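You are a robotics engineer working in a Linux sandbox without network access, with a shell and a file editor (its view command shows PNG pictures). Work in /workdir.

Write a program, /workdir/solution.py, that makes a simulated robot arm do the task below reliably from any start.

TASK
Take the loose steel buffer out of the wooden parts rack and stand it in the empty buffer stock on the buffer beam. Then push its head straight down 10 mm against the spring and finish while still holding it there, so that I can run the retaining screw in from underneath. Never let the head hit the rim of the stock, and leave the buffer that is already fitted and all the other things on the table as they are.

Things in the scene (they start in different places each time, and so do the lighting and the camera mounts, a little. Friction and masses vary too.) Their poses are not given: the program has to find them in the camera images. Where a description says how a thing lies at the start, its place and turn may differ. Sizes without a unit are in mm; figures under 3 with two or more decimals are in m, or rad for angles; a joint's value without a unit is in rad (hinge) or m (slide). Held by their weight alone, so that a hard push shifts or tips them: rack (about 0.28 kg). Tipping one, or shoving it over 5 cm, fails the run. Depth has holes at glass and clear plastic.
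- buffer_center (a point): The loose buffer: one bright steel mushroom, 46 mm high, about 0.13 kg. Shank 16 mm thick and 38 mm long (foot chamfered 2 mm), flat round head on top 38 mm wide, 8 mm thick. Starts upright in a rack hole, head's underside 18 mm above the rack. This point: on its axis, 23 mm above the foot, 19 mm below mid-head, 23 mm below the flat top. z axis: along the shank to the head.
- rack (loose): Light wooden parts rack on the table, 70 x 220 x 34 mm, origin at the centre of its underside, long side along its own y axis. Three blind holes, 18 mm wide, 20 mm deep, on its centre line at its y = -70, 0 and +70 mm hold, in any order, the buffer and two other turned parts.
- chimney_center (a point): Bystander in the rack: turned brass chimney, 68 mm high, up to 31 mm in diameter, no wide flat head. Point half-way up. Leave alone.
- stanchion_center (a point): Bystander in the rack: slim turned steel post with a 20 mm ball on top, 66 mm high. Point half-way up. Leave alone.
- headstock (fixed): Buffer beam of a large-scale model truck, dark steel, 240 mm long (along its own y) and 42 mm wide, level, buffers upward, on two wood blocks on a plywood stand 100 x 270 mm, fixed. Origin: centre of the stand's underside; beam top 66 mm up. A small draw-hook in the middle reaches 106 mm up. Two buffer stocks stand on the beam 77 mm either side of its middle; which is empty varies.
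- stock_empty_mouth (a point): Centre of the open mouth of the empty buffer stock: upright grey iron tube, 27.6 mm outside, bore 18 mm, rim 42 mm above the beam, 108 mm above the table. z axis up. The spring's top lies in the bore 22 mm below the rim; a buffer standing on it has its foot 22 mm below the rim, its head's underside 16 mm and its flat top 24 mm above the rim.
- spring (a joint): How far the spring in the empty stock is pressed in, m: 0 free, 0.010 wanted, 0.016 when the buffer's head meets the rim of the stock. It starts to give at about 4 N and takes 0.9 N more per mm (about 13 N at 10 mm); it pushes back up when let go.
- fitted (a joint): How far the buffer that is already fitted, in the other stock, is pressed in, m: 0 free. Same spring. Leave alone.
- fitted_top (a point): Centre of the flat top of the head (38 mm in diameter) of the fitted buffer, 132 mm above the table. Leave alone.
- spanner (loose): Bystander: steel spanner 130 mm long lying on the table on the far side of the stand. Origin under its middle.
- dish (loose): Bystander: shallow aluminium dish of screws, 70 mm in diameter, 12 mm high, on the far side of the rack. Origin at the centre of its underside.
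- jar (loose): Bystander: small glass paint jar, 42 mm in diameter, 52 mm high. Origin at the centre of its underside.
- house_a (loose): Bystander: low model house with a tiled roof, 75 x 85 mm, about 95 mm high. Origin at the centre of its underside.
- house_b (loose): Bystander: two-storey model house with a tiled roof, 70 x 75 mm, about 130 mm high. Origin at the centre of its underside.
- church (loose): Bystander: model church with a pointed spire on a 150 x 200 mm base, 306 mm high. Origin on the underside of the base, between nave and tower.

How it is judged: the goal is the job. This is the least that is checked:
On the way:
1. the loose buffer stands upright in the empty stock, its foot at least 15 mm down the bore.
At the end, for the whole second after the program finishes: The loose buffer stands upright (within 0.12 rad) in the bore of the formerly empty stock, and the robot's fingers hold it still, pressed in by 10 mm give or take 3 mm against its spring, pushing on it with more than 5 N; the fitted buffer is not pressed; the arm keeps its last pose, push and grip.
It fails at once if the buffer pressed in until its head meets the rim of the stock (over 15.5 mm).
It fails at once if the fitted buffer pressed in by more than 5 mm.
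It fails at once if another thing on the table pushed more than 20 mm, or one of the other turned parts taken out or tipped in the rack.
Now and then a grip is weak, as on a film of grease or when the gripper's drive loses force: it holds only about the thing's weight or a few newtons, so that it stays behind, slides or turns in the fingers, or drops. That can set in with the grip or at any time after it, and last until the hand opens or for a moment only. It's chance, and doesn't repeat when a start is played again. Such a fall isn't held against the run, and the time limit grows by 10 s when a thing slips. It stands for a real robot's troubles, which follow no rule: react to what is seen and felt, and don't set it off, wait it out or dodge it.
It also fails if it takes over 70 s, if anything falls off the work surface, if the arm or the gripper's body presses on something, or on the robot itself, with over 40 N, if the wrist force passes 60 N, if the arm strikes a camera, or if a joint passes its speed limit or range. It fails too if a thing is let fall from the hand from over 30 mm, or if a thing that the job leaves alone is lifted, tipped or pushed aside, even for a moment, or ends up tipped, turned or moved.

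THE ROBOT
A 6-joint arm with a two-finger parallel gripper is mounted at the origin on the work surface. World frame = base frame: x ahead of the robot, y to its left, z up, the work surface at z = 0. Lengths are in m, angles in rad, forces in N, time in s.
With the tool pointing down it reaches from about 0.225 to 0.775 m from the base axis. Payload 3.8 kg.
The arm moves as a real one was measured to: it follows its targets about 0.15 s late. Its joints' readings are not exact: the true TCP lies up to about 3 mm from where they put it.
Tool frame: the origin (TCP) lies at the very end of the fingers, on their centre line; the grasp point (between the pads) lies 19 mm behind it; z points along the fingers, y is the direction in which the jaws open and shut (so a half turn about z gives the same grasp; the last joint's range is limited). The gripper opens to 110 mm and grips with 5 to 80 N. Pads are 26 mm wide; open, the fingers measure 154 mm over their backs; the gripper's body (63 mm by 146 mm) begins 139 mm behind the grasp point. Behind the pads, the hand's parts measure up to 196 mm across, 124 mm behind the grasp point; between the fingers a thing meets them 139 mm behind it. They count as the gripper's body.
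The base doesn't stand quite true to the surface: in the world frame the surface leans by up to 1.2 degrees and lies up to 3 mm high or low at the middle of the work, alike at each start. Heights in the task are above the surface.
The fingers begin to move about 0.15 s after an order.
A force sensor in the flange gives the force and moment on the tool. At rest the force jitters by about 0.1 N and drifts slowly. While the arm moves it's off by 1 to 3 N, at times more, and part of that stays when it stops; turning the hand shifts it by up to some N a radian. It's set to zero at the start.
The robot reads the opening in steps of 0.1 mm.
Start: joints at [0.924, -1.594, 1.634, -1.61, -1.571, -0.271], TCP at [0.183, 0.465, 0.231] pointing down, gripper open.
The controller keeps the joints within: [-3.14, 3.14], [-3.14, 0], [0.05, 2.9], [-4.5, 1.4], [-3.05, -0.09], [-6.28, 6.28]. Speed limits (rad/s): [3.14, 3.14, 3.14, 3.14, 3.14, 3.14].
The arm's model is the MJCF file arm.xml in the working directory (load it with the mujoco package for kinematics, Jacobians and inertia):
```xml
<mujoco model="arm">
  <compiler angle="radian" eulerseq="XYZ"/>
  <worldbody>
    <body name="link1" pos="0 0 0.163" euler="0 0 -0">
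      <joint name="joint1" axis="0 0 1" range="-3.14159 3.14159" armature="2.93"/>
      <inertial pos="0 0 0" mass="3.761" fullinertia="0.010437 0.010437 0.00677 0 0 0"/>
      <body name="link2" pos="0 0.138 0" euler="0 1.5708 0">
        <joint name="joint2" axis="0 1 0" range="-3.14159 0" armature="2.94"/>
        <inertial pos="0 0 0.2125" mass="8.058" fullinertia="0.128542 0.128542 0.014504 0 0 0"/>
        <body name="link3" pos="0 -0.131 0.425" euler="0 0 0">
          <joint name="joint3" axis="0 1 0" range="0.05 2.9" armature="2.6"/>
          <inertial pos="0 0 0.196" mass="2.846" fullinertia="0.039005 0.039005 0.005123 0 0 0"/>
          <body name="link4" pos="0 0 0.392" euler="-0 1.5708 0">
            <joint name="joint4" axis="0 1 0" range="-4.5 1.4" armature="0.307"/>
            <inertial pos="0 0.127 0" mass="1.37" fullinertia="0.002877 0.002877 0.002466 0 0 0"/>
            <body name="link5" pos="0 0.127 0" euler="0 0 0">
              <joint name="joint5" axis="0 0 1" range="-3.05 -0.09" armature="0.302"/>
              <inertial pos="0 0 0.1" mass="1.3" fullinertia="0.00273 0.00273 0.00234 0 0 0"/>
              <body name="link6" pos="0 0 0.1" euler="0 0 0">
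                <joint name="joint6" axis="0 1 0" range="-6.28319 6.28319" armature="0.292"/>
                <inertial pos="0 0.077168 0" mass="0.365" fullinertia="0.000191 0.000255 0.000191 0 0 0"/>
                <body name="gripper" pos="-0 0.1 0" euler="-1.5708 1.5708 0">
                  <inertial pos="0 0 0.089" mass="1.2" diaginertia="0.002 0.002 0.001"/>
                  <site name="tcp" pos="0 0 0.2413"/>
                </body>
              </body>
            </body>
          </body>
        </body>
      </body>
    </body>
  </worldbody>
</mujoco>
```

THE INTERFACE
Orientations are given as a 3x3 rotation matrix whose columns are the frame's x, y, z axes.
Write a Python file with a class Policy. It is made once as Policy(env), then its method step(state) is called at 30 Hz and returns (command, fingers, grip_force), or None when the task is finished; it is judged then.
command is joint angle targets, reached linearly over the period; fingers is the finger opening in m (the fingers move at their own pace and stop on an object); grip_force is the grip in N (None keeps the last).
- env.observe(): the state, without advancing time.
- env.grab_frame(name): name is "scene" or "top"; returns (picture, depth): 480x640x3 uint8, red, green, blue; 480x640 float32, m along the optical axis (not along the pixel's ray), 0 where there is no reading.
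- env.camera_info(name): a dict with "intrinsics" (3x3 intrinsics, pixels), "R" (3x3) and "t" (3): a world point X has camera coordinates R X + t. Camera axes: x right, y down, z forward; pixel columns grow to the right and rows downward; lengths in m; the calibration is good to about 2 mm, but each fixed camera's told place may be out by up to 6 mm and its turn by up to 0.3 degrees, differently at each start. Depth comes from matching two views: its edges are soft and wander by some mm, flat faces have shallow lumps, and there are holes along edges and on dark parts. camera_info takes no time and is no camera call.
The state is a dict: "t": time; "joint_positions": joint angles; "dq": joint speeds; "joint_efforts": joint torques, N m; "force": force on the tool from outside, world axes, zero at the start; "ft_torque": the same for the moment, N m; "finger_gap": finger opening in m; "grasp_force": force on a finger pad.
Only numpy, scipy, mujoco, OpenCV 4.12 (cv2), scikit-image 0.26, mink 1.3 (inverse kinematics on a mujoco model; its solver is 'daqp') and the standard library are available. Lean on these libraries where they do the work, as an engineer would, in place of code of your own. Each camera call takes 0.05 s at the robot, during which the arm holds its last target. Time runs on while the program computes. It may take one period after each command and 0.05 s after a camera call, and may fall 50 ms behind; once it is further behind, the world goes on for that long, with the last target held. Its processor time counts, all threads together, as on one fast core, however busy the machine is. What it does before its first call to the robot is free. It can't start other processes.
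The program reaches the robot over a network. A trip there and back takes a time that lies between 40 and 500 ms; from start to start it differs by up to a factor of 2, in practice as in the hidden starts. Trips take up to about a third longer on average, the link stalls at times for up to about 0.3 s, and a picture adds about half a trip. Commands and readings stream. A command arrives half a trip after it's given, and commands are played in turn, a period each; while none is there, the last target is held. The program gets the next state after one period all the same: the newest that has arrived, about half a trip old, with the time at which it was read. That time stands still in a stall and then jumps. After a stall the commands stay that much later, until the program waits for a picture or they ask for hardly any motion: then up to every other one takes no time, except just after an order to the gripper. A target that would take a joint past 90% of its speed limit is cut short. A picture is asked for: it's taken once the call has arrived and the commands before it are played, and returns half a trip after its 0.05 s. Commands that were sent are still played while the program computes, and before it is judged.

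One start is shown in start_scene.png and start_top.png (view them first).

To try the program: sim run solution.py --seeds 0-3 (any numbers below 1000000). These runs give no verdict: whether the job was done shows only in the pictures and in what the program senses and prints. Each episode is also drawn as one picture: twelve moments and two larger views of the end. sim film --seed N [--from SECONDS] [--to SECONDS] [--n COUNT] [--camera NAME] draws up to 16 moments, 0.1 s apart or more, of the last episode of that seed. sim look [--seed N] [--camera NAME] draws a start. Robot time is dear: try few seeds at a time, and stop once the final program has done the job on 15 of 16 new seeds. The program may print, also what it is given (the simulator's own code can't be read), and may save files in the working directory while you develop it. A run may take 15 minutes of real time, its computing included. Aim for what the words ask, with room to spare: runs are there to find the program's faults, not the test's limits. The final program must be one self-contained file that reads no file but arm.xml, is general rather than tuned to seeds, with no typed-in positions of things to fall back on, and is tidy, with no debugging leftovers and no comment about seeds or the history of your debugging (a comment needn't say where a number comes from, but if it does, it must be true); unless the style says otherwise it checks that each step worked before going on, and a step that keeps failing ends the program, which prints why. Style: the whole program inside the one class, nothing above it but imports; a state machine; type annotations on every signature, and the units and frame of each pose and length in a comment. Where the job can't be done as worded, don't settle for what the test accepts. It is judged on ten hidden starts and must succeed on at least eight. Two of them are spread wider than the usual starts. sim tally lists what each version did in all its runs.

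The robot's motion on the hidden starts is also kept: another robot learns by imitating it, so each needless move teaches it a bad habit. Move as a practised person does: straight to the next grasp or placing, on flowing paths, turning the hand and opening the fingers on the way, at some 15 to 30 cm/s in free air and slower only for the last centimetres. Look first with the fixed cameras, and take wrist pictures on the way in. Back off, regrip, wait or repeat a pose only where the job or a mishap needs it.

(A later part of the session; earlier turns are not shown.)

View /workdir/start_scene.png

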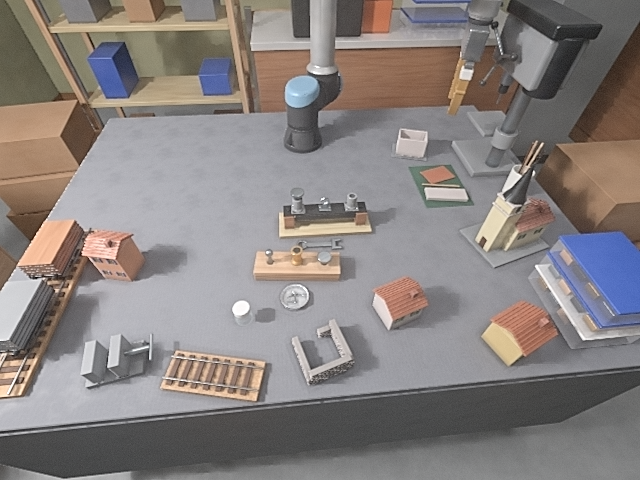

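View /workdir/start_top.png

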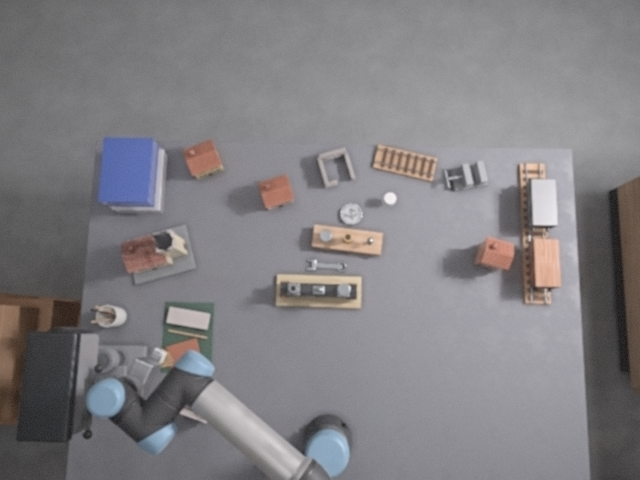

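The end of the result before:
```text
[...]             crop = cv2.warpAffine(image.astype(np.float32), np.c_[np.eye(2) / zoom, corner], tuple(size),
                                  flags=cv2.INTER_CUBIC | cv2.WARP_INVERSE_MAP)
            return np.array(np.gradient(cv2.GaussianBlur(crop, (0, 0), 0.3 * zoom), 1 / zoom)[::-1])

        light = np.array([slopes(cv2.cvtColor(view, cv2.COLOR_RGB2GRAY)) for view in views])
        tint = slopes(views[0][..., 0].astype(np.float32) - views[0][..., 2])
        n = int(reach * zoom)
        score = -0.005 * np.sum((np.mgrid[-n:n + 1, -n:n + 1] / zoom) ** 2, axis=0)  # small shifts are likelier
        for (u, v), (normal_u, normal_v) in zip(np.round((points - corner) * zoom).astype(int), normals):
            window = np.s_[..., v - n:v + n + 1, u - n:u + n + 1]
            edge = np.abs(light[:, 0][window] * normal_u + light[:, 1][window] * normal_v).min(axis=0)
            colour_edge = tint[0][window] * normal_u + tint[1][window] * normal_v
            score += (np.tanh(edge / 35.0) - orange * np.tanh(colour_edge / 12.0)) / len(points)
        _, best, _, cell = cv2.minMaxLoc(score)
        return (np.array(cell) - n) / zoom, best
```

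```bash
cd /workdir && cat solution.py | sed -n 1,480p
```

```bash
cd /workdir && cat solution.py | sed -n 481,960p
```

```text
from collections import Counter, deque
from functools import cache
from typing import Any, Callable, Generator, Optional

import cv2
import mink
import mujoco
import numpy as np
from scipy.spatial.distance import cdist
from scipy.spatial.transform import Rotation


class Policy:
    """Stands the loose buffer in the empty stock and holds it pressed in by 10 mm.

    State machine: survey > approach > reach > grasp > carry > align > insert > press > confirm.
    Mishaps lead to retake (weak grip at the pick-up), back_off (foot on the rim), regrip (slip on
    the spring), search (buffer lost) and lay_down (buffer found standing on its head).
    Each state is a generator that yields once per control period and returns the next state's name.

    Units: m, rad, N, s; image positions in pixels (column, row).
    Unless a comment says otherwise, poses are in the table frame: the world frame levelled to the
    work surface, z = 0 on it. Things are located in it by the scene camera, the TCP by the joint
    readings; `camera_to_arm` is the measured offset between the two.
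    """

    State = Generator[None, None, str]
    Pose = tuple[np.ndarray, Rotation]  # position (m) and rotation
    RATE = 30.0  # Hz
    MAX_VISITS = 6  # entries into one state before the program gives up
    UP = np.array([0.0, 0.0, 1.0])

    # The buffer: sizes in m, weight in N.
    HEAD_RADIUS, HEAD_THICKNESS, SHANK_RADIUS, LENGTH, WEIGHT = 0.019, 0.008, 0.008, 0.046, 1.3
    # Lying on its side: its axis's rise from foot to head (rad), and the height of the top's centre (m).
    LYING_RISE, LYING_TOP = 0.297, 0.0205
    # Rack and beam, m: heights above the table, and places along each one's long axis.
    RACK_TOP, RACKED_TOP, RACK_HOLES = 0.034, 0.060, (-0.07, 0.0, 0.07)
    RIM, STOCKS = 0.108, (-0.077, 0.077)
    # The stock, m; SPRING_DEPTH is below the rim.
    BORE_RADIUS, STOCK_RADIUS, SPRING_DEPTH = 0.009, 0.0138, 0.022
    # The spring: N, N/m, and the wanted travel in m.
    PRELOAD, STIFFNESS, PRESS = 4.0, 900.0, 0.010

    OPENING = 0.054  # m between the fingers: clear of the head, and of its neighbours in the rack
    GRIP = 40.0  # N
    TIP_DROP = 0.016  # m, fingertips below the top of a standing buffer
    LOOK_BACK = 0.05  # m along the fingers, from the grasp to where they are sighted
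    TIP_OVER = Rotation.from_euler("y", -1.46)  # tool frame: the turn that lays a head-down buffer on its side
    HOVER = 0.026  # m, foot above the rim where the held buffer is sighted
    SENSOR_BACK = 0.3413  # m along the fingers, from the TCP to the point the moment is taken about
    # Height map: cell size (m), cells per side, and the x, y of cell (0, 0) (m).
    CELL, CELLS, MAP_CORNER = 0.004, 300, np.array([-0.1, -0.6])

    def __init__(self, env: Any) -> None:
        cv2.setNumThreads(1)
        model = mujoco.MjModel.from_xml_path("arm.xml")
        self.commanded, self.scratch = mink.Configuration(model), mink.Configuration(model)
        self.ik_task = mink.FrameTask("tcp", "site", 1.0, 1.0)
        self.ik_limits = [mink.ConfigurationLimit(model)]
        self.env = env
        self.state = env.observe()
        self.commanded.update(self.state["joint_positions"])
        self.fingers = self.state["finger_gap"]  # m, ordered opening

        self.table = mink.SE3.identity()  # table frame in the world frame
        self.cameras = {}  # name: intrinsics, table-to-camera rotation, centre (m)
        self.heights = np.zeros((self.CELLS, self.CELLS), np.float32)  # m above the table
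        self.first_picture, self.first_depth = np.zeros(0), np.zeros(0)  # scene camera at the start; depth in m
        self.position, self.rotation = self.hand_pose()  # commanded TCP pose (m)
        self.camera_to_arm = np.zeros(3)  # m
        self.mouth = np.zeros(3)  # m, centre of the empty stock's mouth
        self.top, self.axis = np.zeros(3), self.UP  # loose buffer: centre of its top (m), foot-to-head direction
        self.tip, self.grasp_rotation = np.zeros(3), self.rotation  # TCP pose (m) of the grasp, less camera_to_arm
        self.width = 2 * self.HEAD_RADIUS  # m, diameter of the part to be gripped
        self.held_foot, self.held_axis = np.zeros(3), -self.UP  # held buffer's foot (m) and axis, tool frame
        self.aim, self.aim_rotation = np.zeros(3), self.rotation  # TCP pose (m) with the foot at the mouth's centre
        self.doubt = np.zeros(3)  # m, spread of the aim along the line of sight, across it and in height
        self.misses = []  # m, aims of the present grip that ended on the rim
        self.rim_push = np.zeros(3)  # N, side force at the last miss
        self.zero = np.zeros(6)  # N and N m, world axes: wrench with the buffer hanging free
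        self.spring_touch: Optional[float] = None  # m, TCP height at which the spring took load

        self.visits = Counter()
        self.trouble = ""
        self.phase = "survey"
        self.running = self.survey()

    def step(self, state: dict) -> Optional[tuple[np.ndarray, float, float]]:
        """Advances the state machine; returns joint targets (rad), opening (m) and grip (N)."""
        self.state = state
        while self.phase != "done":
            try:
                next(self.running)
                return self.commanded.q.copy(), self.fingers, self.GRIP
            except StopIteration as ended:
                self.phase = ended.value
            self.visits[self.phase] += 1
            if self.visits[self.phase] > self.MAX_VISITS:
                self.phase = self.give_up(f"'{self.phase}' keeps failing ({self.trouble})")
            if self.phase != "done":
                self.running = getattr(self, self.phase)()
        return None

    def mishap(self, trouble: str, remedy: str) -> str:
        self.trouble = trouble
        print(f"{self.state['t']:.1f} s: {trouble}; next: {remedy}")
        return remedy

    def give_up(self, reason: str) -> str:
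        print(f"Stopped at {self.state['t']:.1f} s, job not done: {reason}")
        return "done"

    # ------------------------------------------------------------------ states

    def survey(self) -> State:
        """Finds the table, the empty stock and the loose buffer with both fixed cameras."""
        frames = {name: self.env.grab_frame(name) for name in ("scene", "top")}
        self.first_picture, self.first_depth = frames["scene"]
        self.level_cameras(frames)
        self.map_heights(frames["top"][1])
        self.position, self.rotation = self.hand_pose()
        missing = self.find_parts(frames["scene"][0], frames["top"][0])
        if missing:
            yield
            return self.mishap(f"cannot see {missing}", "survey")
        return "approach"

    def approach(self) -> State:
        """Flies to just short of the grasp, turning the hand and setting the fingers on the way."""
        if not self.plan_grasp():
            return self.give_up("no room for the hand at the buffer")
        self.fingers = self.OPENING
        goal = self.tip + self.camera_to_arm + self.grasp_rotation.apply([0.0, 0.0, -self.LOOK_BACK])
        yield from self.follow(self.arch(self.position, goal, self.grasp_rotation, False), self.grasp_rotation)
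        return "reach"

    def reach(self) -> State:
        """Brings the fingers round the buffer: by sight if it stands upright, by feel if it has fallen."""
        upright = self.axis[2] > 0.9
        if upright:
            picture, _ = yield from self.still_picture()
            if not self.sight_fingers(picture):
                return self.mishap("cannot see the fingers", "reach")
        tip, back = self.tip + self.camera_to_arm, self.rotation.apply(-self.UP)
        near = tip if upright else tip + 0.018 * back
        yield from self.follow(self.bezier(self.position, tip + 0.04 * back, tip + 0.03 * back, near), speed=0.12)
        if not upright:
            yield from self.feel_in(tip)
        self.tip = self.position - self.camera_to_arm
        return "grasp"

    def grasp(self) -> State:
        """Closes the fingers, checks the grip, and notes how the buffer sits in the hand."""
        in_stock = np.linalg.norm(self.top - self.standing_top()) < 0.01
        if in_stock:
            self.zero = (yield from self.rest_wrench()) - np.r_[self.WEIGHT * self.UP, np.zeros(3)]
        if not (yield from self.close_fingers()):
            return self.mishap("no firm grip on the buffer", "retake" if self.holding() else "search")
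        foot = self.top - self.LENGTH * self.axis
        self.held_foot, self.held_axis = self.rotation.inv().apply([foot - self.tip, self.axis])
        distance = np.linalg.norm(self.mouth - self.top)  # m; the errors of the cameras and the arm grow with it
        self.doubt = np.array([0.0006 + 0.0035 * distance, 0.003, 0.0011] if self.axis[2] > 0.9 else [0.004] * 3)
        self.misses = []
        if in_stock:
            self.aim, self.aim_rotation = self.position + self.SPRING_DEPTH * self.UP, self.rotation
            return "press"
        return "lay_down" if self.axis[2] < -0.9 else "carry"

    def carry(self) -> State:
        """Draws the buffer straight out and swings it, upright, to above the empty stock."""
        rotation = self.placing_rotation()
        if rotation is None:
            return self.give_up("no room for the hand at the stock")
        self.aim, self.aim_rotation = self.mouth + self.camera_to_arm - rotation.apply(self.held_foot), rotation
        start = self.position
        path = np.vstack([start, self.arch(start + 0.022 * self.UP, self.aim + self.HOVER * self.UP, rotation, True)])

        def failing() -> bool:
            """The buffer is gone, or the grip fades while it can still be put straight back."""
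            return not self.holding() or (self.position[2] - start[2] < 0.016 and not self.gripping())

        arrived = yield from self.follow(path, rotation, abort=failing)
        if not self.holding():
            return self.mishap("the buffer slipped out of the fingers", "search")
        return "align" if arrived else self.mishap("the grip faded", "retake")

    def align(self) -> State:
        """Corrects the aim from one picture that shows the held buffer above the mouth."""
        picture, _ = yield from self.still_picture()
        if not self.holding():
            return self.mishap("the buffer slipped out of the fingers", "search")
        if not self.sight_buffer(picture):
            self.mishap("cannot make out the held buffer", "insert by feel")
            self.doubt = np.maximum(self.doubt, 0.005)
        along, across = self.sight_axes(self.mouth)[:2]
        nudges = [0.0035 * (i * along + j * across) for i in (0, -1, 1, -2, 2) for j in (0, -1, 1)]
        nudges.sort(key=lambda nudge: np.hypot(nudge @ along, 1.4 * nudge @ across) - 1e-5 * nudge @ self.rim_push)
        self.aim = next(self.aim + nudge for nudge in nudges
                        if all(np.linalg.norm((self.aim + nudge - miss)[:2]) > 0.002 for miss in self.misses))
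        return "insert"

    def insert(self) -> State:
        """Lowers the foot into the mouth, slowly across the rim's level and yielding sideways."""
        margin = 2 * self.doubt[2]  # m above the rim at which the foot may already touch
        near = self.aim + (margin + 0.002) * self.UP
        above = near + 0.6 * (self.position[2] - near[2]) * self.UP
        yield from self.follow(self.bezier(self.position, above, above, near), self.aim_rotation, 0.07)
        free, pushes, loaded_heights = deque([self.wrench()], 7), deque([0.0], 4), []
        while self.holding():
            height = self.hand_pose()[0][2] - self.aim[2]  # m, foot above the rim
            if height > margin and self.wrench()[2] - np.median(free, axis=0)[2] < 2.0:
                free.append(self.wrench())
            self.zero = np.median(free, axis=0)
            side, push = self.felt(self.wrench())
            pushes.append(push)
            if height < -0.003 - margin / 2 and np.mean(pushes) < 2.0:
                return "press"
            if push > 3.0:
                loaded_heights.append(height)
            stuck = len(loaded_heights) > 24 and loaded_heights[-18] - height < 0.0003
            if stuck or height < -0.009 - margin:
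                self.rim_push = side
                if stuck:
                    self.aim[2] += loaded_heights[0]
                return self.mishap("the foot stands on the rim", "back_off")
            lead = self.aim[2] + height - self.position[2]  # m, command ahead of the arm
            self.sink(0.0075 * np.clip((6.5 - push) / 5.0, 0.0, 1.0) * (lead < 0.0035 or height > margin), side)
            yield
        return self.mishap("the buffer slipped out of the fingers", "search")

    def press(self) -> State:
        """Sinks until the spring takes load, then on by the wanted travel, watching for slip."""
        goal = self.aim[2] - self.SPRING_DEPTH - 0.008 - 2 * self.doubt[2]  # m, lowest TCP height before touch
        touched, speed, pushes, waited = False, 0.006, deque([0.0], 3), 0
        self.spring_touch = None
        while waited < 30 and not (touched and self.position[2] < goal + 1e-5):
            if not self.holding():
                return self.mishap("the buffer slipped out of the fingers", "search")
            height = self.hand_pose()[0][2]
            side, push = self.felt(self.wrench())
            pushes.append(push)
            if not touched and push > 0.8 * self.PRELOAD and height < self.aim[2] - 0.008:
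                touched, self.spring_touch = True, height
                goal = height - self.PRESS - 0.0009  # the arm gives way a little under the load
            travel = self.travel_by_force(np.mean(pushes))
            if touched and travel < self.spring_touch - height - 0.004:
                return self.mishap("the fingers slide on the head", "regrip")
            # However late the readings come, the command never runs far enough ahead for the head to meet the rim.
            lead = min(0.007, self.PRESS + 0.003 - travel)  # m
            left = self.position[2] - max(goal, height - lead)  # m the command may still sink
            speed = np.clip(min(speed + 0.002, 0.003 + 5.0 * left, left * self.RATE), 0.0, 0.015)
            waited = waited + 1 if speed < 1e-4 else 0
            self.sink(speed, side)
            yield
        return "confirm" if touched else self.mishap("the spring is not felt", "regrip")

    def confirm(self) -> State:
        """At rest, checks the spring's travel both by force and by distance, and trims it if needed."""
        push = self.felt((yield from self.rest_wrench()))[1]
        by_force = self.travel_by_force(push)
        by_distance = self.spring_touch - self.hand_pose()[0][2]
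        if abs(by_force - by_distance) > 0.003 or abs(self.felt(self.wrench())[1] - push) > 2.0 or not self.gripping():
            return self.mishap("the grip is not sound under the load", "regrip")
        shortfall = self.PRESS - (by_force + by_distance) / 2
        if abs(shortfall) > 0.0012:
            yield from self.shift(-shortfall * self.UP, 0.01)
            return self.mishap(f"{1000 * shortfall:.1f} mm short of the wanted travel", "confirm")
        print(f"Holding the buffer with {push:.1f} N: pressed in {1000 * by_distance:.1f} mm by distance, "
              f"{1000 * by_force:.1f} mm by force.")
        return "done"

    def retake(self) -> State:
        """Returns to the planned grasp pose, which sets the buffer back, and opens the fingers for a fresh grip."""
        yield from self.follow(np.array([self.position, self.tip + self.camera_to_arm]), self.grasp_rotation, 0.08)
        yield from self.open_fingers()
        return "grasp"

    def back_off(self) -> State:
        """Lifts off the rim for another look, now that the touch has told the foot's height."""
        self.misses.append(self.aim.copy())
        self.doubt = np.array([0.004, 0.004, 0.0006])
        yield from self.shift(self.aim + self.HOVER * self.UP - self.position, 0.08)
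        return "align"

    def regrip(self) -> State:
        """Unloads the spring so that the buffer cannot jump, and lets it stand for a fresh grip."""
        travel = self.travel_by_force(self.felt((yield from self.rest_wrench()))[1])
        if travel > 0.001:
            yield from self.shift(travel * self.UP, 0.02)
        felt_deep = self.spring_touch is not None and self.spring_touch < self.aim[2] - 0.014
        if not felt_deep and not (yield from self.in_bore()):
            return self.mishap("the shank is not in the bore", "back_off")
        yield from self.open_fingers()
        self.top, self.axis = self.standing_top(), self.UP
        self.camera_to_arm[:2] = (self.position + self.held_head() - self.top)[:2]
        if not self.plan_grasp():
            return self.give_up("no room for the hand at the stock")
        return "retake"

    def search(self) -> State:
        """Looks for the lost buffer: in the stock, where it was taken from, or lying somewhere."""
        self.fingers = self.OPENING
        if self.hand_pose()[0][2] < 0.17:
            yield from self.shift((0.19 - self.position[2]) * self.UP, 0.2)
        picture, depth = yield from self.still_picture()
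        places = [self.standing_top()] + ([self.top] if self.axis[2] > 0.9 else [])
        for top in places:
            if self.head_stands_at(depth, top):
                self.top, self.axis = self.refine_head(picture, top), self.UP
                return "approach"
        for _ in range(25):  # let it roll to rest
            spot, earlier = self.new_lump(depth), picture
            yield from self.wait(0.2)
            picture, depth = self.env.grab_frame("scene")
            if spot is None or not self.moved(earlier, picture, spot):
                break
        if not self.find_fallen(picture, depth):
            return self.mishap("cannot make out the lost buffer", "search")
        return "approach"

    def lay_down(self) -> State:
        """Turns a buffer that stood on its head onto its side, from where one grasp can set it upright."""
        rotation = self.rotation * self.TIP_OVER
        held_top = self.held_foot + self.LENGTH * self.held_axis
        goal = self.top + self.camera_to_arm + (self.HEAD_RADIUS + 0.005) * self.UP - rotation.apply(held_top)
        lift = 0.05 * self.UP
        yield from self.follow(self.bezier(self.position, self.position + lift, goal + lift, goal), rotation)
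        yield from self.open_fingers()
        return "search"

    # ------------------------------------------------------------------ hand and touch

    def hand_pose(self) -> Pose:
        """TCP position (m) and rotation from the joint readings."""
        self.scratch.update(self.state["joint_positions"])
        pose = self.table.inverse() @ self.scratch.get_transform_frame_to_world("tcp", "site")
        return pose.translation().copy(), Rotation.from_matrix(pose.rotation().as_matrix())

    def held_head(self) -> np.ndarray:
        """From the TCP to the middle of the held buffer's head (m)."""
        return self.rotation.apply(self.held_foot + (self.LENGTH - self.HEAD_THICKNESS / 2) * self.held_axis)

    def holding(self) -> bool:
        return self.state["finger_gap"] > self.fingers + 0.004

    def gripping(self) -> bool:
        return self.holding() and self.state["grasp_force"] > 0.8 * self.GRIP

    def close_fingers(self) -> Generator[None, None, bool]:
        self.fingers = max(self.width - 0.018, 0.0)
        for _ in range(int(1.3 * self.RATE)):
            yield
            if self.gripping():
                return True
        return False

    def open_fingers(self) -> Generator[None, None, None]:
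        self.fingers = self.OPENING
        for _ in range(int(1.3 * self.RATE)):
            yield
            if self.state["finger_gap"] > 2 * self.HEAD_RADIUS + 0.005:
                return

    def wrench(self) -> np.ndarray:
        """Force (N) and moment (N m) on the tool, world axes."""
        return np.r_[self.state["force"], self.state["ft_torque"]]

    def rest_wrench(self) -> Generator[None, None, np.ndarray]:
        """The wrench, averaged once the arm has come to rest."""
        yield from self.wait(0.3)
        for _ in range(int(self.RATE)):
            if np.abs(self.state["dq"]).max() < 0.004:
                break
            yield
        samples = []
        for _ in range(7):
            samples.append(self.wrench())
            yield
        return np.mean(samples, axis=0)

    def feel_in(self, goal: np.ndarray) -> Generator[None, None, None]:
        """Creeps to the TCP position `goal` (m), but stays just clear of anything the fingertips meet."""
        free = (yield from self.rest_wrench())[2]
        path = np.linspace(self.position, goal, int(np.linalg.norm(goal - self.position) / 0.008 * self.RATE) + 2)
        for point in np.vstack([path, np.tile(goal, (9, 1))]):
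            self.command(point, self.rotation)
            yield
            if self.wrench()[2] - free > 3.0:
                yield from self.shift(self.hand_pose()[0] + 0.001 * self.UP - self.position, 0.03)
                return

    def in_bore(self) -> Generator[None, None, bool]:
        """Whether the shank meets a wall on both sides, so that it is safe to let go."""
        jaws, forces = self.rotation.apply([0.0, 1.0, 0.0]), []
        for offset in (0.0025, -0.005):
            yield from self.shift(offset * jaws, 0.015)
            forces.append(self.felt((yield from self.rest_wrench()))[0] @ jaws)
        yield from self.shift(0.0025 * jaws, 0.015)
        return forces[0] < -0.4 and forces[1] > 0.4

    def felt(self, wrench: np.ndarray) -> tuple[np.ndarray, float]:
        """Side force and upward force on the buffer (N); the moment gives the side force with far less noise."""
        _, _, push, moment_x, moment_y, _ = wrench - self.zero
        x, y, z = self.rotation.apply(self.held_foot + self.SENSOR_BACK * self.UP)  # m, sensor to foot
        return np.array([moment_y + x * push, y * push - moment_x, 0.0]) / z, push

    def travel_by_force(self, push: float) -> float:
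        """Spring travel (m) at an upward force (N)."""
        return (push - self.PRELOAD) / self.STIFFNESS

    def standing_top(self) -> np.ndarray:
        """Centre of the buffer's top (m) when it stands on the free spring."""
        return self.mouth + (self.LENGTH - self.SPRING_DEPTH) * self.UP

    # ------------------------------------------------------------------ motion

    def solve(self, arm: mink.Configuration, position: np.ndarray, rotation: Rotation) -> float:
        """Steps `arm` to a nearby TCP pose (m); returns the pose error left (m and rad together)."""
        pose = mink.SE3.from_rotation_and_translation(mink.SO3.from_matrix(rotation.as_matrix()), position)
        self.ik_task.set_target(self.table @ pose)
        for _ in range(3):
            arm.integrate_inplace(mink.solve_ik(arm, [self.ik_task], 1.0, "daqp", 1e-6, limits=self.ik_limits), 1.0)
        return float(np.linalg.norm(self.ik_task.compute_error(arm)))

    def command(self, position: np.ndarray, rotation: Rotation) -> None:
        """Sets this period's TCP target (m)."""
        self.position, self.rotation = position, rotation
        self.solve(self.commanded, position, rotation)

    def sink(self, speed: float, side: np.ndarray) -> None:
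        """One period downward at `speed` (m/s), giving way to the side force (N)."""
        jaws = self.rotation.apply([0.0, 1.0, 0.0])
        side = side - np.clip(side, -0.15, 0.15)
        # Along the pads the buffer pivots softly, so the hand has to give way faster than along the jaws.
        drift = np.clip(0.0011 * side - 0.0005 * jaws * (side @ jaws), -0.003, 0.003)  # m/s
        self.command(self.position + (drift - speed * self.UP) / self.RATE, self.rotation)

    def wait(self, seconds: float) -> Generator[None, None, None]:
        for _ in range(round(seconds * self.RATE)):
            yield

    def shift(self, offset: np.ndarray, speed: float) -> Generator[None, None, None]:
        """Moves straight by `offset` (m) at `speed` (m/s)."""
        yield from self.follow(np.array([self.position, self.position + offset]), speed=speed)

    def follow(self, path: np.ndarray, rotation: Optional[Rotation] = None, speed: float = 0.28,
               abort: Optional[Callable[[], bool]] = None) -> Generator[None, None, bool]:
        """Runs along TCP points (m) at `speed` (m/s) with a soft start and stop, turning to `rotation`.

        Brakes early, and returns False, once `abort` says so.
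        """
        arc, start = self.arc_lengths(path), self.rotation
        rotation = start if rotation is None else rotation
        cruise = max(arc[-1] / speed, (rotation * start.inv()).magnitude() / 0.9, 0.15)  # s
        pace = np.convolve(np.ones(int(np.ceil(cruise * self.RATE))), np.hanning(int(8 + 50 * arc[-1] / cruise)))
        share, brake = 0.0, 1.0
        for advance in pace[1:-1] / pace.sum():
            if brake < 1.0 or (abort is not None and abort()):
                brake -= 0.15
                if brake < 0.0:
                    return False
            share += brake * advance
            point = np.array([np.interp(share * arc[-1], arc, coordinate) for coordinate in path.T])
            self.command(point, self.turned(start, rotation, np.array([share]))[0])
            yield
        return True

    @staticmethod
    def arc_lengths(path: np.ndarray) -> np.ndarray:
        """Distance (m) along the path at each of its points."""
        return np.r_[0.0, np.cumsum(np.linalg.norm(np.diff(path, axis=0), axis=1))]

    @staticmethod
    def turned(start: Rotation, end: Rotation, shares: np.ndarray) -> Rotation:
        """Hand rotations at shares (0 to 1) of a path; the turn leaves out the path's two ends."""
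        u = np.clip((shares - 0.05) / 0.87, 0.0, 1.0)
        return Rotation.from_rotvec(np.outer(u * u * (3 - 2 * u), (end * start.inv()).as_rotvec())) * start

    @staticmethod
```

```text
    def bezier(a: np.ndarray, b: np.ndarray, c: np.ndarray, d: np.ndarray) -> np.ndarray:
        """Points (m) of the cubic curve from a to d."""
        u = np.linspace(0.0, 1.0, 120)[:, None]
        return (1 - u) ** 3 * a + 3 * u * (1 - u) ** 2 * b + 3 * u * u * (1 - u) * c + u ** 3 * d

    # ------------------------------------------------------------------ planning

    def hand_points(self) -> np.ndarray:
        """Outer points of the opened fingers, the gripper's body and the wrist (m, tool frame)."""
        fingers = [(x, side * (self.OPENING / 2 + y), -z) for x in (-0.013, 0.013) for side in (-1, 1)
                   for y, z in ((0.003, 0.0), (0.013, 0.02), (0.022, 0.04), (0.031, 0.06), (0.043, 0.08))]
        body = [(x, y, -z) for x in (-0.032, 0.032) for y in np.linspace(-0.074, 0.074, 7) for z in (0.143, 0.2)]
        wrist = [(x, y, -z) for x in (-0.05, 0.05) for y in (-0.05, 0.05) for z in (0.27, 0.31, 0.35, 0.39)]
        return np.array(fingers + body + wrist)

    def cell(self, points: np.ndarray) -> np.ndarray:
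        """Row and column in the height map of points (m)."""
        return np.round((points[..., :2] - self.MAP_CORNER) / self.CELL).astype(int)

    def headroom(self, points: np.ndarray, margin: float) -> np.ndarray:
        """Height (m) of each point over whatever stands within `margin` (m) of it."""
        size = 2 * round(margin / self.CELL) + 1
        heights = cv2.dilate(self.heights, cv2.getStructuringElement(cv2.MORPH_ELLIPSE, (size, size)))
        cells = np.clip(self.cell(points), 0, self.CELLS - 1)
        return points[..., 2] - heights[cells[..., 0], cells[..., 1]]

    def arch(self, start: np.ndarray, goal: np.ndarray, rotation: Rotation, loaded: bool) -> np.ndarray:
        """The lowest curve of TCP points (m) that clears everything and comes down on `goal`."""
        hand = np.vstack([self.hand_points(), self.held_foot]) if loaded else self.hand_points()
        for height in np.arange(goal[2] + 0.04, 0.45, 0.015):
            path = self.bezier(start, np.r_[start[:2], max(height, start[2])], np.r_[goal[:2], height], goal)
            arc = self.arc_lengths(path)
            turns = self.turned(self.rotation, rotation, arc / arc[-1]).as_matrix()
            points = path[:, None] + np.einsum("nij,kj->nki", turns, hand)
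            under_way = np.minimum(*(np.linalg.norm((path - end)[:, :2], axis=1) for end in (start, goal))) > 0.03
            if np.all(self.headroom(points[under_way], 0.02) > 0.022):
                break
        return path

    def reachable(self, position: np.ndarray, rotation: Rotation) -> bool:
        """Whether the arm gets to a TCP pose (m) without stretching out or straightening its wrist."""
        self.scratch.update(self.commanded.q)
        shares = np.linspace(0.1, 1.0, 10)
        for share, turn in zip(shares, self.turned(self.rotation, rotation, shares)):
            error = self.solve(self.scratch, self.position + share * (position - self.position), turn)
            if error > 0.002 or not 0.3 < self.scratch.q[2] < 2.7 or not -2.6 < self.scratch.q[4] < -0.55:
                return False
        return True

    def first_usable(self, poses: list[Pose], tips: float) -> Optional[Pose]:
        """The first TCP pose (m) that can be reached and leaves the hand room, roomy ones before tight ones.

        The fingers' last `tips` (m) are not checked: they have to go in close.
        """
        if not poses:
            return None
        upper = self.hand_points()[self.hand_points()[:, 2] < -tips]
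        points = np.array([position + rotation.apply(upper) for position, rotation in poses])
        for margin in (0.024, 0.012, 0.004):
            for pose, room in zip(poses, self.headroom(points, margin).min(axis=1)):
                if room > 0.005 and self.reachable(*pose):
                    return pose
        return None

    def nearer_half_turn(self, rotation: Rotation, position: np.ndarray) -> Rotation:
        """Of the two rotations that give the same grasp at `position` (m), the one that turns the wrist less."""
        swing = np.arctan2(position[1], position[0]) - np.arctan2(self.position[1], self.position[0])
        carried = Rotation.from_euler("z", swing) * self.rotation
        return min(rotation, rotation * Rotation.from_euler("z", np.pi), key=lambda r: (r * carried.inv()).magnitude())

    def facing_rotations(self, position: np.ndarray) -> list[Rotation]:
        """Downward hand rotations at `position` (m), first those whose jaws the scene camera sees between."""
        along = self.sight_axes(position)[0]
        return [Rotation.from_euler("xz", [np.pi, np.arctan2(along[1], along[0]) + offset])
                for offset in sorted(np.radians(np.arange(-60, 61, 10)), key=abs)]

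    def plan_grasp(self) -> bool:
        """Chooses the TCP pose for the grasp: across the head, or across the shank if the head is down."""
        def leaning(point: np.ndarray, depth: float, lean: float, heading: float) -> tuple[np.ndarray, Rotation]:
            """TCP pose `depth` (m) past `point` (m), the hand leaning over (rad) towards `heading` (rad)."""
            rotation = Rotation.from_euler("yz", [np.pi + lean, heading])
            return point + rotation.apply(depth * self.UP), rotation

        self.width = 2 * self.HEAD_RADIUS
        if self.axis[2] > 0.9:
            tip = self.top - self.TIP_DROP * self.UP
            pose = self.first_usable([(tip, self.nearer_half_turn(r, tip)) for r in self.facing_rotations(tip)], 0.05)
        elif self.axis[2] < -0.9:
            self.width = 2 * self.SHANK_RADIUS
            poses = [leaning(self.top - 0.032 * self.axis, 0.006, self.TIP_OVER.magnitude() / 2, heading)
                     for heading in np.radians(np.arange(0, 360, 20))]
            poses.sort(key=lambda pose: (pose[1] * self.rotation.inv()).magnitude())
            pose = self.first_usable([(tip, r) for tip, r in poses
                                      if self.first_usable([(tip - 0.008 * self.UP, r * self.TIP_OVER)], 0.01)], 0.01)
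        else:
            # Leaning to the head's side shares the turn to upright between the grasp and the placing.
            # The depth brings the corners of the pads about level with the table.
            middle, heading = self.top - self.HEAD_THICKNESS / 2 * self.axis, np.arctan2(self.axis[1], self.axis[0])
            poses = [leaning(middle, (0.02 - 0.013 * np.sin(lean)) / np.cos(lean), lean, heading)
                     for lean in np.radians([35, 45, 25, 15])]
            pose = self.first_usable([(tip, self.nearer_half_turn(r, tip)) for tip, r in poses], 0.01)
        if pose is not None:
            self.tip, self.grasp_rotation = pose
        return pose is not None

    def placing_rotation(self) -> Optional[Rotation]:
        """The hand rotation that holds the buffer upright in the stock, or None if there is no room."""
        lean = Rotation.align_vectors([-self.UP], [self.held_axis])[0]
        foot = self.mouth - (self.SPRING_DEPTH + self.PRESS) * self.UP
        if lean.magnitude() < 0.1:
            rotations = [self.nearer_half_turn(facing, foot) * lean for facing in self.facing_rotations(foot)]
        else:  # a hand that leans away from the scene camera does not hide the buffer
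            rotations = [facing * Rotation.from_euler("z", half) * lean
                         for facing in self.facing_rotations(foot) for half in (0.0, np.pi)]
            rotations.sort(key=lambda rotation: rotation.apply(self.UP) @ self.sight_axes(foot)[0] > 0.0)
        pose = self.first_usable([(foot - rotation.apply(self.held_foot), rotation) for rotation in rotations], 0.05)
        return None if pose is None else pose[1]

    # ------------------------------------------------------------------ camera geometry

    def still_picture(self) -> Generator[None, None, tuple[np.ndarray, np.ndarray]]:
        """Scene picture and depth (m), taken once the arm has caught up with its target."""
        yield from self.wait(0.17)
        frame = self.env.grab_frame("scene")
        self.state = self.env.observe()
        return frame

    def cloud(self, name: str, depth: np.ndarray) -> np.ndarray:
        """Points (m) of the pixels that have a depth."""
        intrinsics, axes, centre = self.cameras[name]
        rows, columns = np.nonzero(depth)
        rays = np.c_[columns, rows, np.ones(len(rows))] @ (axes.T @ np.linalg.inv(intrinsics)).T
        return centre + rays * depth[rows, columns, None]

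    def project(self, name: str, points: np.ndarray) -> np.ndarray:
        """Pixels of points (m)."""
        intrinsics, axes, centre = self.cameras[name]
        seen = (points - centre) @ (intrinsics @ axes).T
        return seen[..., :2] / seen[..., 2:]

    def sight_axes(self, point: np.ndarray) -> np.ndarray:
        """Rows: the level directions along and across the scene camera's line of sight to a point (m), and up."""
        x, y, _ = point - self.cameras["scene"][2]
        return Rotation.from_euler("z", np.arctan2(y, x)).as_matrix().T

    def explain(self, point: np.ndarray, shift: np.ndarray, spread: np.ndarray,
                noise: tuple[float, float]) -> np.ndarray:
        """The likeliest offset (m) of a point that appears `shift` pixels off in the scene picture.

        `spread` (m, in the order of sight_axes) is the doubt about the point, `noise` (pixels) that about the shift.
        """
        steps = self.sight_axes(point) * spread[:, None]
        moves = self.project("scene", point + steps) - self.project("scene", point)
        return steps.T @ moves @ np.linalg.solve(moves.T @ moves + np.diag(noise) ** 2, shift)

    def level_cameras(self, frames: dict[str, tuple[np.ndarray, np.ndarray]]) -> None:
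        """Fits the work surface in each depth image, and sets up the table frame and the cameras in it."""
        middle = np.array([0.5, 0.0, 0.0])  # m, world frame: middle of the arm's reach

        def surface(plane: np.ndarray) -> mink.SE3:
            """World pose of a plane given as x slope, y slope and height (m) at `middle`."""
            lean = mink.SO3.exp(np.array([plane[1], -plane[0], 0.0]))
            return mink.SE3.from_rotation_and_translation(lean, middle + plane[2] * self.UP - lean @ middle)

        planes = {}
        for name, (_, depth) in frames.items():
            info = self.env.camera_info(name)
            self.cameras[name] = (info["intrinsics"], info["R"], -info["R"].T @ info["t"])
            points = self.cloud(name, depth)[::4] - middle
            points = points[np.all(np.abs(points) < (0.35, 0.5, 0.03), axis=1)]
            terms, flat = np.c_[points[:, :2], np.ones(len(points))], np.ones(len(points), bool)
            for _ in range(8):
                planes[name] = np.linalg.lstsq(terms[flat], points[flat, 2], rcond=None)[0]
                misfit = np.abs(points[:, 2] - terms @ planes[name])
                flat = misfit < 3.7 * np.median(misfit)
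        # The cameras' heights are less sure than the surface's, so the measured height counts only in part.
        self.table = surface(np.mean(list(planes.values()), axis=0) * (1.0, 1.0, 0.35))
        for name, (intrinsics, axes, centre) in self.cameras.items():
            own = surface(planes[name])
            centre = np.r_[(self.table.inverse() @ centre)[:2], (own.inverse() @ centre)[2]]
            self.cameras[name] = (intrinsics, axes @ own.rotation().as_matrix(), centre)

    def map_heights(self, depth: np.ndarray) -> None:
        """Builds the height map from the top camera's depth (m), leaving the arm out."""
        intrinsics, _, centre = self.cameras["top"]
        self.scratch.update(self.state["joint_positions"])
        joints = np.vstack([self.scratch.data.xpos, self.scratch.data.site_xpos])  # m, world frame
        depth = depth.copy()
        for point in np.linspace(joints[:-1], joints[1:], 8).reshape(-1, 3):
            radius = 0.11 * intrinsics[0, 0] / (centre[2] - point[2])
            cv2.circle(depth, tuple(self.project("top", point).astype(int)), int(radius), 0.0, -1)
        points = self.cloud("top", depth)
        cells = self.cell(points)
        inside = np.all((cells >= 0) & (cells < self.CELLS), axis=1)
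        index = cells[inside] @ (self.CELLS, 1)
        sums = [np.bincount(index, weights, self.CELLS ** 2) for weights in (points[inside, 2], np.ones(len(index)))]
        total, count = (cv2.GaussianBlur(cell_sums.reshape(self.CELLS, -1), (0, 0), 0.8) for cell_sums in sums)
        self.heights = (total / np.maximum(count, 1e-6)).astype(np.float32)

    # ------------------------------------------------------------------ finding things

    def find_parts(self, scene: np.ndarray, overhead: np.ndarray) -> str:
        """Locates the empty stock's mouth and the racked buffer; returns the name of what is not found, if any."""
        fit, beam, along = self.find_bar(self.heights, 0.042, 0.24, 0.045, 0.145)
        stocks = beam + np.outer(self.STOCKS, along) + self.RIM * self.UP
        room = self.headroom(stocks, 0.012)
        if fit < 0.5 or np.ptp(room) < 0.012:
            return "a beam with one empty stock"
        dark = [-cv2.cvtColor(picture, cv2.COLOR_RGB2GRAY).astype(np.float32) for picture in (overhead, scene)]
        _, mouth = self.find_spot("top", dark[0], stocks[room.argmax()], 0.008, self.STOCK_RADIUS, 0.02)
        contrast, self.mouth = self.find_spot("scene", dark[1], mouth, self.BORE_RADIUS, self.STOCK_RADIUS, 0.025)
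        if contrast < 8.0:
            return "the bore of the empty stock"
        self.camera_to_arm = (mouth - self.mouth) / 2  # for a start, the truth is taken to lie between the cameras

        rest = cv2.line(self.heights.copy(), *(self.cell(stock)[::-1].tolist() for stock in stocks), 0.0, 18)
        fit, rack, along = self.find_bar(rest, 0.07, 0.22, 0.02, 0.085)
        colour = overhead.astype(np.float32)
        steely = (colour[..., 2] - colour[..., 0]) / (colour.sum(axis=-1) + 1.0)
        holes = rack + np.outer(self.RACK_HOLES, along) + self.RACKED_TOP * self.UP
        spots = [self.find_spot("top", steely, hole, self.HEAD_RADIUS, 0.025, 0.018) for hole in holes]
        contrast, top = max(spots, key=lambda spot: spot[0])
        if fit < 0.5 or contrast < 0.025:
            return "the rack with the loose buffer"
        self.top = self.refine_head(scene, top + self.mouth - mouth)
        cv2.circle(self.heights, self.cell(top)[::-1].tolist(), 6, self.RACK_TOP, -1)  # the buffer is no obstacle
        return ""

    def find_bar(self, heights: np.ndarray, width: float, length: float, low: float,
                 high: float) -> tuple[float, np.ndarray, np.ndarray]:
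        """The free-standing width x length patch of a height map whose heights lie between low and high (all m).

        Returns its fit (0 to 1), its centre on the table (m) and the direction of its long side.
        """
        def box(mask: np.ndarray, border: float) -> np.ndarray:
            size = (int((length + border) / self.CELL) | 1, int((width + border) / self.CELL) | 1)
            return cv2.boxFilter(mask.astype(np.float32), -1, size, normalize=False)

        def count(inner: np.ndarray, outer: np.ndarray) -> np.ndarray:
            return box(inner, 0.0) * (box(outer, 0.036) - box(outer, 0.008))

        perfect = count(np.ones((1, 1)), np.ones((1, 1))).item()
        best = (0.0, np.zeros(3), np.zeros(3))
        for degrees in range(-90, 90, 3):
            turn = cv2.getRotationMatrix2D((self.CELLS / 2, self.CELLS / 2), degrees, 1.0)
            turned = cv2.warpAffine(heights, turn, heights.shape, flags=cv2.INTER_LINEAR | cv2.WARP_INVERSE_MAP)
            _, fit, _, cell = cv2.minMaxLoc(count((turned > low) & (turned < high), turned <= low) / perfect)
            if fit > best[0]:
                centre = self.MAP_CORNER + self.CELL * (turn @ (*cell, 1.0))[::-1]
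                best = (fit, np.r_[centre, 0.0], np.array([turn[1, 0], turn[0, 0], 0.0]))
        return best

    def find_spot(self, name: str, image: np.ndarray, near: np.ndarray, radius: float, surround: float,
                  reach: float) -> tuple[float, np.ndarray]:
        """The level disc within `reach` of `near` that stands out on all sides from the ring up to `surround` (all m).

        Returns its contrast and its centre (m).
        """
        step = 0.0005  # m per pixel of the rectified view
        n, m = round((reach + surround) / step), round(surround / step)
        grid = np.moveaxis(np.mgrid[-n:n + 1, -n:n + 1, 0:1], 0, -1)[:, :, 0] * step
        view = cv2.remap(image, self.project(name, near + grid).astype(np.float32), None, cv2.INTER_CUBIC)
        x, y = np.mgrid[-m:m + 1, -m:m + 1] * step
        disc = np.hypot(x, y) < radius
        ring = ~disc & (np.hypot(x, y) < surround)
        sectors = [ring & (x * np.cos(a) + y * np.sin(a) > 0.8 * np.hypot(x, y)) for a in np.arange(6) * np.pi / 3]
        contrasts = np.array([cv2.filter2D(view, -1, disc / disc.sum() - sector / sector.sum()) for sector in sectors])
        contrast = contrasts.mean(axis=0) - 1.4 * contrasts.std(axis=0)
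        contrast[np.linalg.norm(grid, axis=-1) > reach] = -np.inf
        best = np.unravel_index(contrast.argmax(), contrast.shape)
        return float(contrast[best]), near + grid[best]

    def refine_head(self, picture: np.ndarray, top: np.ndarray) -> np.ndarray:
        """Centre of a standing buffer's top (m), from its head's outline in the scene picture."""
        head, shank = self.buffer_solids(top, self.UP)
        shift, score = self.match([picture], *self.outline([head], [shank]), 2.5, -0.5)
        return top + self.explain(top, shift, np.array([0.002, 0.003, 0.0]), (0.15, 0.4)) * (score > 0.45)

    def sight_fingers(self, picture: np.ndarray) -> bool:
        """Corrects `camera_to_arm` by where the fingers appear in the scene picture."""
        position, rotation = self.hand_pose()
        # The modelled wedges end where the real fingers go on, so a slab (m, tool frame) covers those ends.
        slab = np.array([(x, y, -z) for x in (-0.013, 0.013) for y in (-0.067, 0.067) for z in (0.074, 0.082)])
        outline = self.outline(self.finger_solids(), [position - self.camera_to_arm + rotation.apply(slab)])
        shift, score = self.match([picture], *outline, 5.5, 1.0)
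        if score < 0.6:
            return False
        self.camera_to_arm -= self.explain(position, shift, np.array([0.003, 0.004, 0.002]), (0.15, 0.6))
        return True

    def sight_buffer(self, picture: np.ndarray) -> bool:
        """Corrects the aim, and the hand's rotation if the buffer has turned in the fingers, from the scene picture."""
        foot = self.mouth + self.hand_pose()[0] - self.aim
        covers = self.finger_solids() + [self.cylinder(self.mouth, self.UP, self.STOCK_RADIUS, 0.03)]
        views = [picture, picture.astype(np.float32) - self.first_picture]

        @cache
        def fit(x: int, y: int) -> tuple[float, np.ndarray, Rotation]:
            """Score, shift (pixels) and tilt of a buffer tilted about its head by x and y steps of 0.11 rad."""
            tilt = Rotation.from_rotvec([0.11 * x, 0.11 * y, 0.0])
            outline = self.outline(self.buffer_solids(foot + self.LENGTH * self.UP, tilt.apply(self.UP)), covers)
            shift, score = self.match(views, *outline, 6.0, 0.0)
            return score - 0.025 * np.hypot(x, y) - 0.02 * bool(x or y), shift, tilt

        steps, last = (0, 0), None
        while steps != last:
            last = x, y = steps
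            neighbours = [(x + i, y) for i in (0, -1, 1, -2, 2)] + [(x, y + j) for j in (-1, 1, -2, 2)]
            steps = max(neighbours, key=lambda step: fit(*step)[0])
        score, shift, tilt = fit(*steps)
        if score < 0.3:
            return False
        if shift[1] > 2.7 and not self.misses:  # more than the cameras account for: it has slid in the fingers
            self.doubt[2] = max(self.doubt[2], 0.004)
        # Standing the buffer upright again turns the hand about the head, so the foot returns to below it.
        head = self.held_head()
        self.aim = self.aim - self.explain(foot, shift, self.doubt, (0.15, 0.2)) + head - tilt.inv().apply(head)
        self.aim_rotation = tilt.inv() * self.rotation
        self.doubt[2] = min(self.doubt[2], 0.003)
        return True

    def head_stands_at(self, depth: np.ndarray, top: np.ndarray) -> bool:
        """Whether the scene depth (m) shows a level head's top at `top` (m)."""
        face = self.cylinder(top, self.UP, 0.011, 0.0)
        _, axes, centre = self.cameras["scene"]
        columns, rows = np.round(self.project("scene", face)).astype(int).T
        return np.mean(np.abs(depth[rows, columns] - (face - centre) @ axes[2]) < 0.012) > 0.7

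    def new_lump(self, depth: np.ndarray) -> Optional[np.ndarray]:
        """Middle (m) of the largest low thing in the scene depth (m) that was not there at the start."""
        nearer = (depth > 0) & (self.first_depth - depth > 0.012)
        points = self.cloud("scene", depth * nearer)
        nearer[nearer] = (points[:, 2] < 0.085) & (np.abs(np.linalg.norm(points[:, :2], axis=1) - 0.55) < 0.35)
        count, labels, stats, _ = cv2.connectedComponentsWithStats(
            cv2.morphologyEx(nearer.astype(np.uint8), cv2.MORPH_OPEN, np.ones((3, 3), np.uint8)))
        if count < 2 or stats[1:, cv2.CC_STAT_AREA].max() < 25:
            return None
        return self.cloud("scene", depth * (labels == 1 + stats[1:, cv2.CC_STAT_AREA].argmax())).mean(axis=0)

    def moved(self, earlier: np.ndarray, picture: np.ndarray, spot: np.ndarray) -> bool:
        """Whether two scene pictures differ around `spot` (m)."""
        change = cv2.GaussianBlur(cv2.cvtColor(picture.astype(np.float32) - earlier, cv2.COLOR_RGB2GRAY), (0, 0), 1.0)
        return np.ptp(cv2.getRectSubPix(change, (24, 24), self.project("scene", spot).tolist())) > 14.0

    def find_fallen(self, picture: np.ndarray, depth: np.ndarray) -> bool:
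        """Fits a buffer on its side or on its head to what has changed in the scene picture and depth (m)."""
        spot = self.new_lump(depth)
        if spot is None:
            return False
        change = picture.astype(np.float32) - self.first_picture
        before, now = self.cloud("scene", self.first_depth), self.cloud("scene", depth)
        beneath = before[np.linalg.norm((before - spot)[:, :2], axis=1) < 0.015, 2]
        floor = np.median(beneath) if len(beneath) and np.median(beneath) > 0.006 else 0.0  # m
        now = now[np.linalg.norm(now - spot, axis=1) < 0.08]

        def fit(axis: np.ndarray) -> tuple[float, np.ndarray, np.ndarray]:
            """Score, top (m) and axis of the best placed buffer with that axis."""
            top = np.r_[spot[:2], floor + (self.LYING_TOP if axis[2] > 0.0 else 0.0)]
            level, middle = np.array([0.05, 0.05, 0.0]), top - 0.012 * axis
            top += self.explain(middle, self.project("scene", spot) - self.project("scene", middle), level, (0.1, 0.1))
            shift, score = self.match([change], *self.outline(self.buffer_solids(top, axis), []), 3.0, 0.0)
            top += self.explain(top, shift, level, (0.1, 0.1))
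            # Silhouettes can be alike, so the heights of both ends have to agree with the depth as well.
            ends = top - np.outer([0.004, 0.038], axis)
            seen = now[cdist(self.project("scene", ends), self.project("scene", now)).argmin(axis=1)]
            return score - 8.0 * np.mean(np.abs(seen[:, 2] - ends[:, 2] - 0.003)), top, axis

        def on_side(degrees: np.ndarray) -> np.ndarray:
            """Axes of a lying buffer for headings in degrees."""
            rising = [np.cos(self.LYING_RISE), 0.0, np.sin(self.LYING_RISE)]
            return Rotation.from_euler("z", degrees[:, None], degrees=True).apply(rising)

        x, y, _ = max(map(fit, on_side(np.arange(0, 360, 15))), key=lambda found: found[0])[2]
        axes = np.vstack([on_side(np.degrees(np.arctan2(y, x)) + np.arange(-9, 10, 3)), -self.UP])
        score, top, axis = max(map(fit, axes), key=lambda found: found[0])
        if score > 0.3:
            self.top, self.axis = top, axis
        return score > 0.3

    # ------------------------------------------------------------------ outlines in the scene picture

    @staticmethod
    def cylinder(top: np.ndarray, axis: np.ndarray, radius: float, length: float) -> np.ndarray:
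        """Points (m) on both rims of a cylinder that reaches from `top` back along `axis`."""
        angles = np.linspace(0.0, 2 * np.pi, 32, endpoint=False)
        across = np.linalg.svd(axis[None])[2][1:]
        circle = top + radius * np.c_[np.cos(angles), np.sin(angles)] @ across
        return np.vstack([circle, circle - length * axis])

    def buffer_solids(self, top: np.ndarray, axis: np.ndarray) -> list[np.ndarray]:
        """Corner points (m) of the buffer's head and of its shank, edges broken by 2 mm."""
        edge, under = 0.002, top - self.HEAD_THICKNESS * axis
        head = [self.cylinder(top, axis, self.HEAD_RADIUS - edge, self.HEAD_THICKNESS),
                self.cylinder(top - edge * axis, axis, self.HEAD_RADIUS, self.HEAD_THICKNESS - 2 * edge)]
        shank = [self.cylinder(under, axis, self.SHANK_RADIUS - edge, self.LENGTH - self.HEAD_THICKNESS),
                 self.cylinder(under, axis, self.SHANK_RADIUS, self.LENGTH - self.HEAD_THICKNESS - edge)]
        return [np.vstack(head), np.vstack(shank)]

    def finger_solids(self) -> list[np.ndarray]:
        """Corner points (m) of the two wedge-shaped fingers, where the scene camera should see them."""
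        position, rotation = self.hand_pose()
        # Cross-sections, m: distance behind the tip, half width, thickness.
        sections = ((0.0, 0.008, 0.003), (0.02, 0.0125, 0.0125), (0.078, 0.0125, 0.0375))
        corners = np.array([(x * half, self.state["finger_gap"] / 2 + y, -z)
                            for z, half, thickness in sections for x in (-1, 1) for y in (0.0, thickness)])
        return [position - self.camera_to_arm + rotation.apply(corners * (1, side, 1)) for side in (-1, 1)]

    def outline(self, solids: list[np.ndarray], covers: list[np.ndarray]) -> tuple[np.ndarray, np.ndarray]:
        """Pixels and outward normals along the joint silhouette of convex solids (m), where clear of `covers`."""
        hulls = [cv2.convexHull(self.project("scene", solid).astype(np.float32)) for solid in solids + covers]
        points, normals = [], []
        for hull in hulls[:len(solids)]:
            corners, others = np.vstack([hull[:, 0], hull[0]]), [other for other in hulls if other is not hull]
            arc = self.arc_lengths(corners)
            for distance in np.arange(0.0, arc[-1], 0.7):
                i = np.searchsorted(arc, distance, "right") - 1
                along = (corners[i + 1] - corners[i]) / (arc[i + 1] - arc[i])
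                point = corners[i] + along * (distance - arc[i])
                if all(cv2.pointPolygonTest(other, point.tolist(), True) < -0.7 for other in others):
                    points.append(point)
                    normals.append((along[1], -along[0]))
        return np.array(points), np.array(normals, np.float32)

    @staticmethod
    def match(views: list[np.ndarray], points: np.ndarray, normals: np.ndarray, reach: float,
              orange: float) -> tuple[np.ndarray, float]:
        """The shift (pixels, up to `reach`) that lays an outline best on edges that all views show, and its score.

        `orange` weighs the first view's colour edge: positive for a thing more orange than its background.
        """
        if len(points) < 10:
            return np.zeros(2), 0.0
        zoom = 6
        corner = np.floor(points.min(axis=0) - reach - 3)
        size = ((np.ptp(points, axis=0) + 2 * reach + 8) * zoom).astype(int)

        def slopes(image: np.ndarray) -> np.ndarray:
            """Gradient (per pixel, along columns and rows) of the enlarged image around the outline."""
            crop = cv2.warpAffine(image.astype(np.float32), np.c_[np.eye(2) / zoom, corner], tuple(size),
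                                  flags=cv2.INTER_CUBIC | cv2.WARP_INVERSE_MAP)
            return np.array(np.gradient(cv2.GaussianBlur(crop, (0, 0), 0.3 * zoom), 1 / zoom)[::-1])

        light = np.array([slopes(cv2.cvtColor(view, cv2.COLOR_RGB2GRAY)) for view in views])
        tint = slopes(views[0][..., 0].astype(np.float32) - views[0][..., 2])
        n = int(reach * zoom)
        score = -0.005 * np.sum((np.mgrid[-n:n + 1, -n:n + 1] / zoom) ** 2, axis=0)  # small shifts are likelier
        for (u, v), (normal_u, normal_v) in zip(np.round((points - corner) * zoom).astype(int), normals):
            window = np.s_[..., v - n:v + n + 1, u - n:u + n + 1]
            edge = np.abs(light[:, 0][window] * normal_u + light[:, 1][window] * normal_v).min(axis=0)
            colour_edge = tint[0][window] * normal_u + tint[1][window] * normal_v
            score += (np.tanh(edge / 35.0) - orange * np.tanh(colour_edge / 12.0)) / len(points)
        _, best, _, cell = cv2.minMaxLoc(score)
        return (np.array(cell) - n) / zoom, best
```

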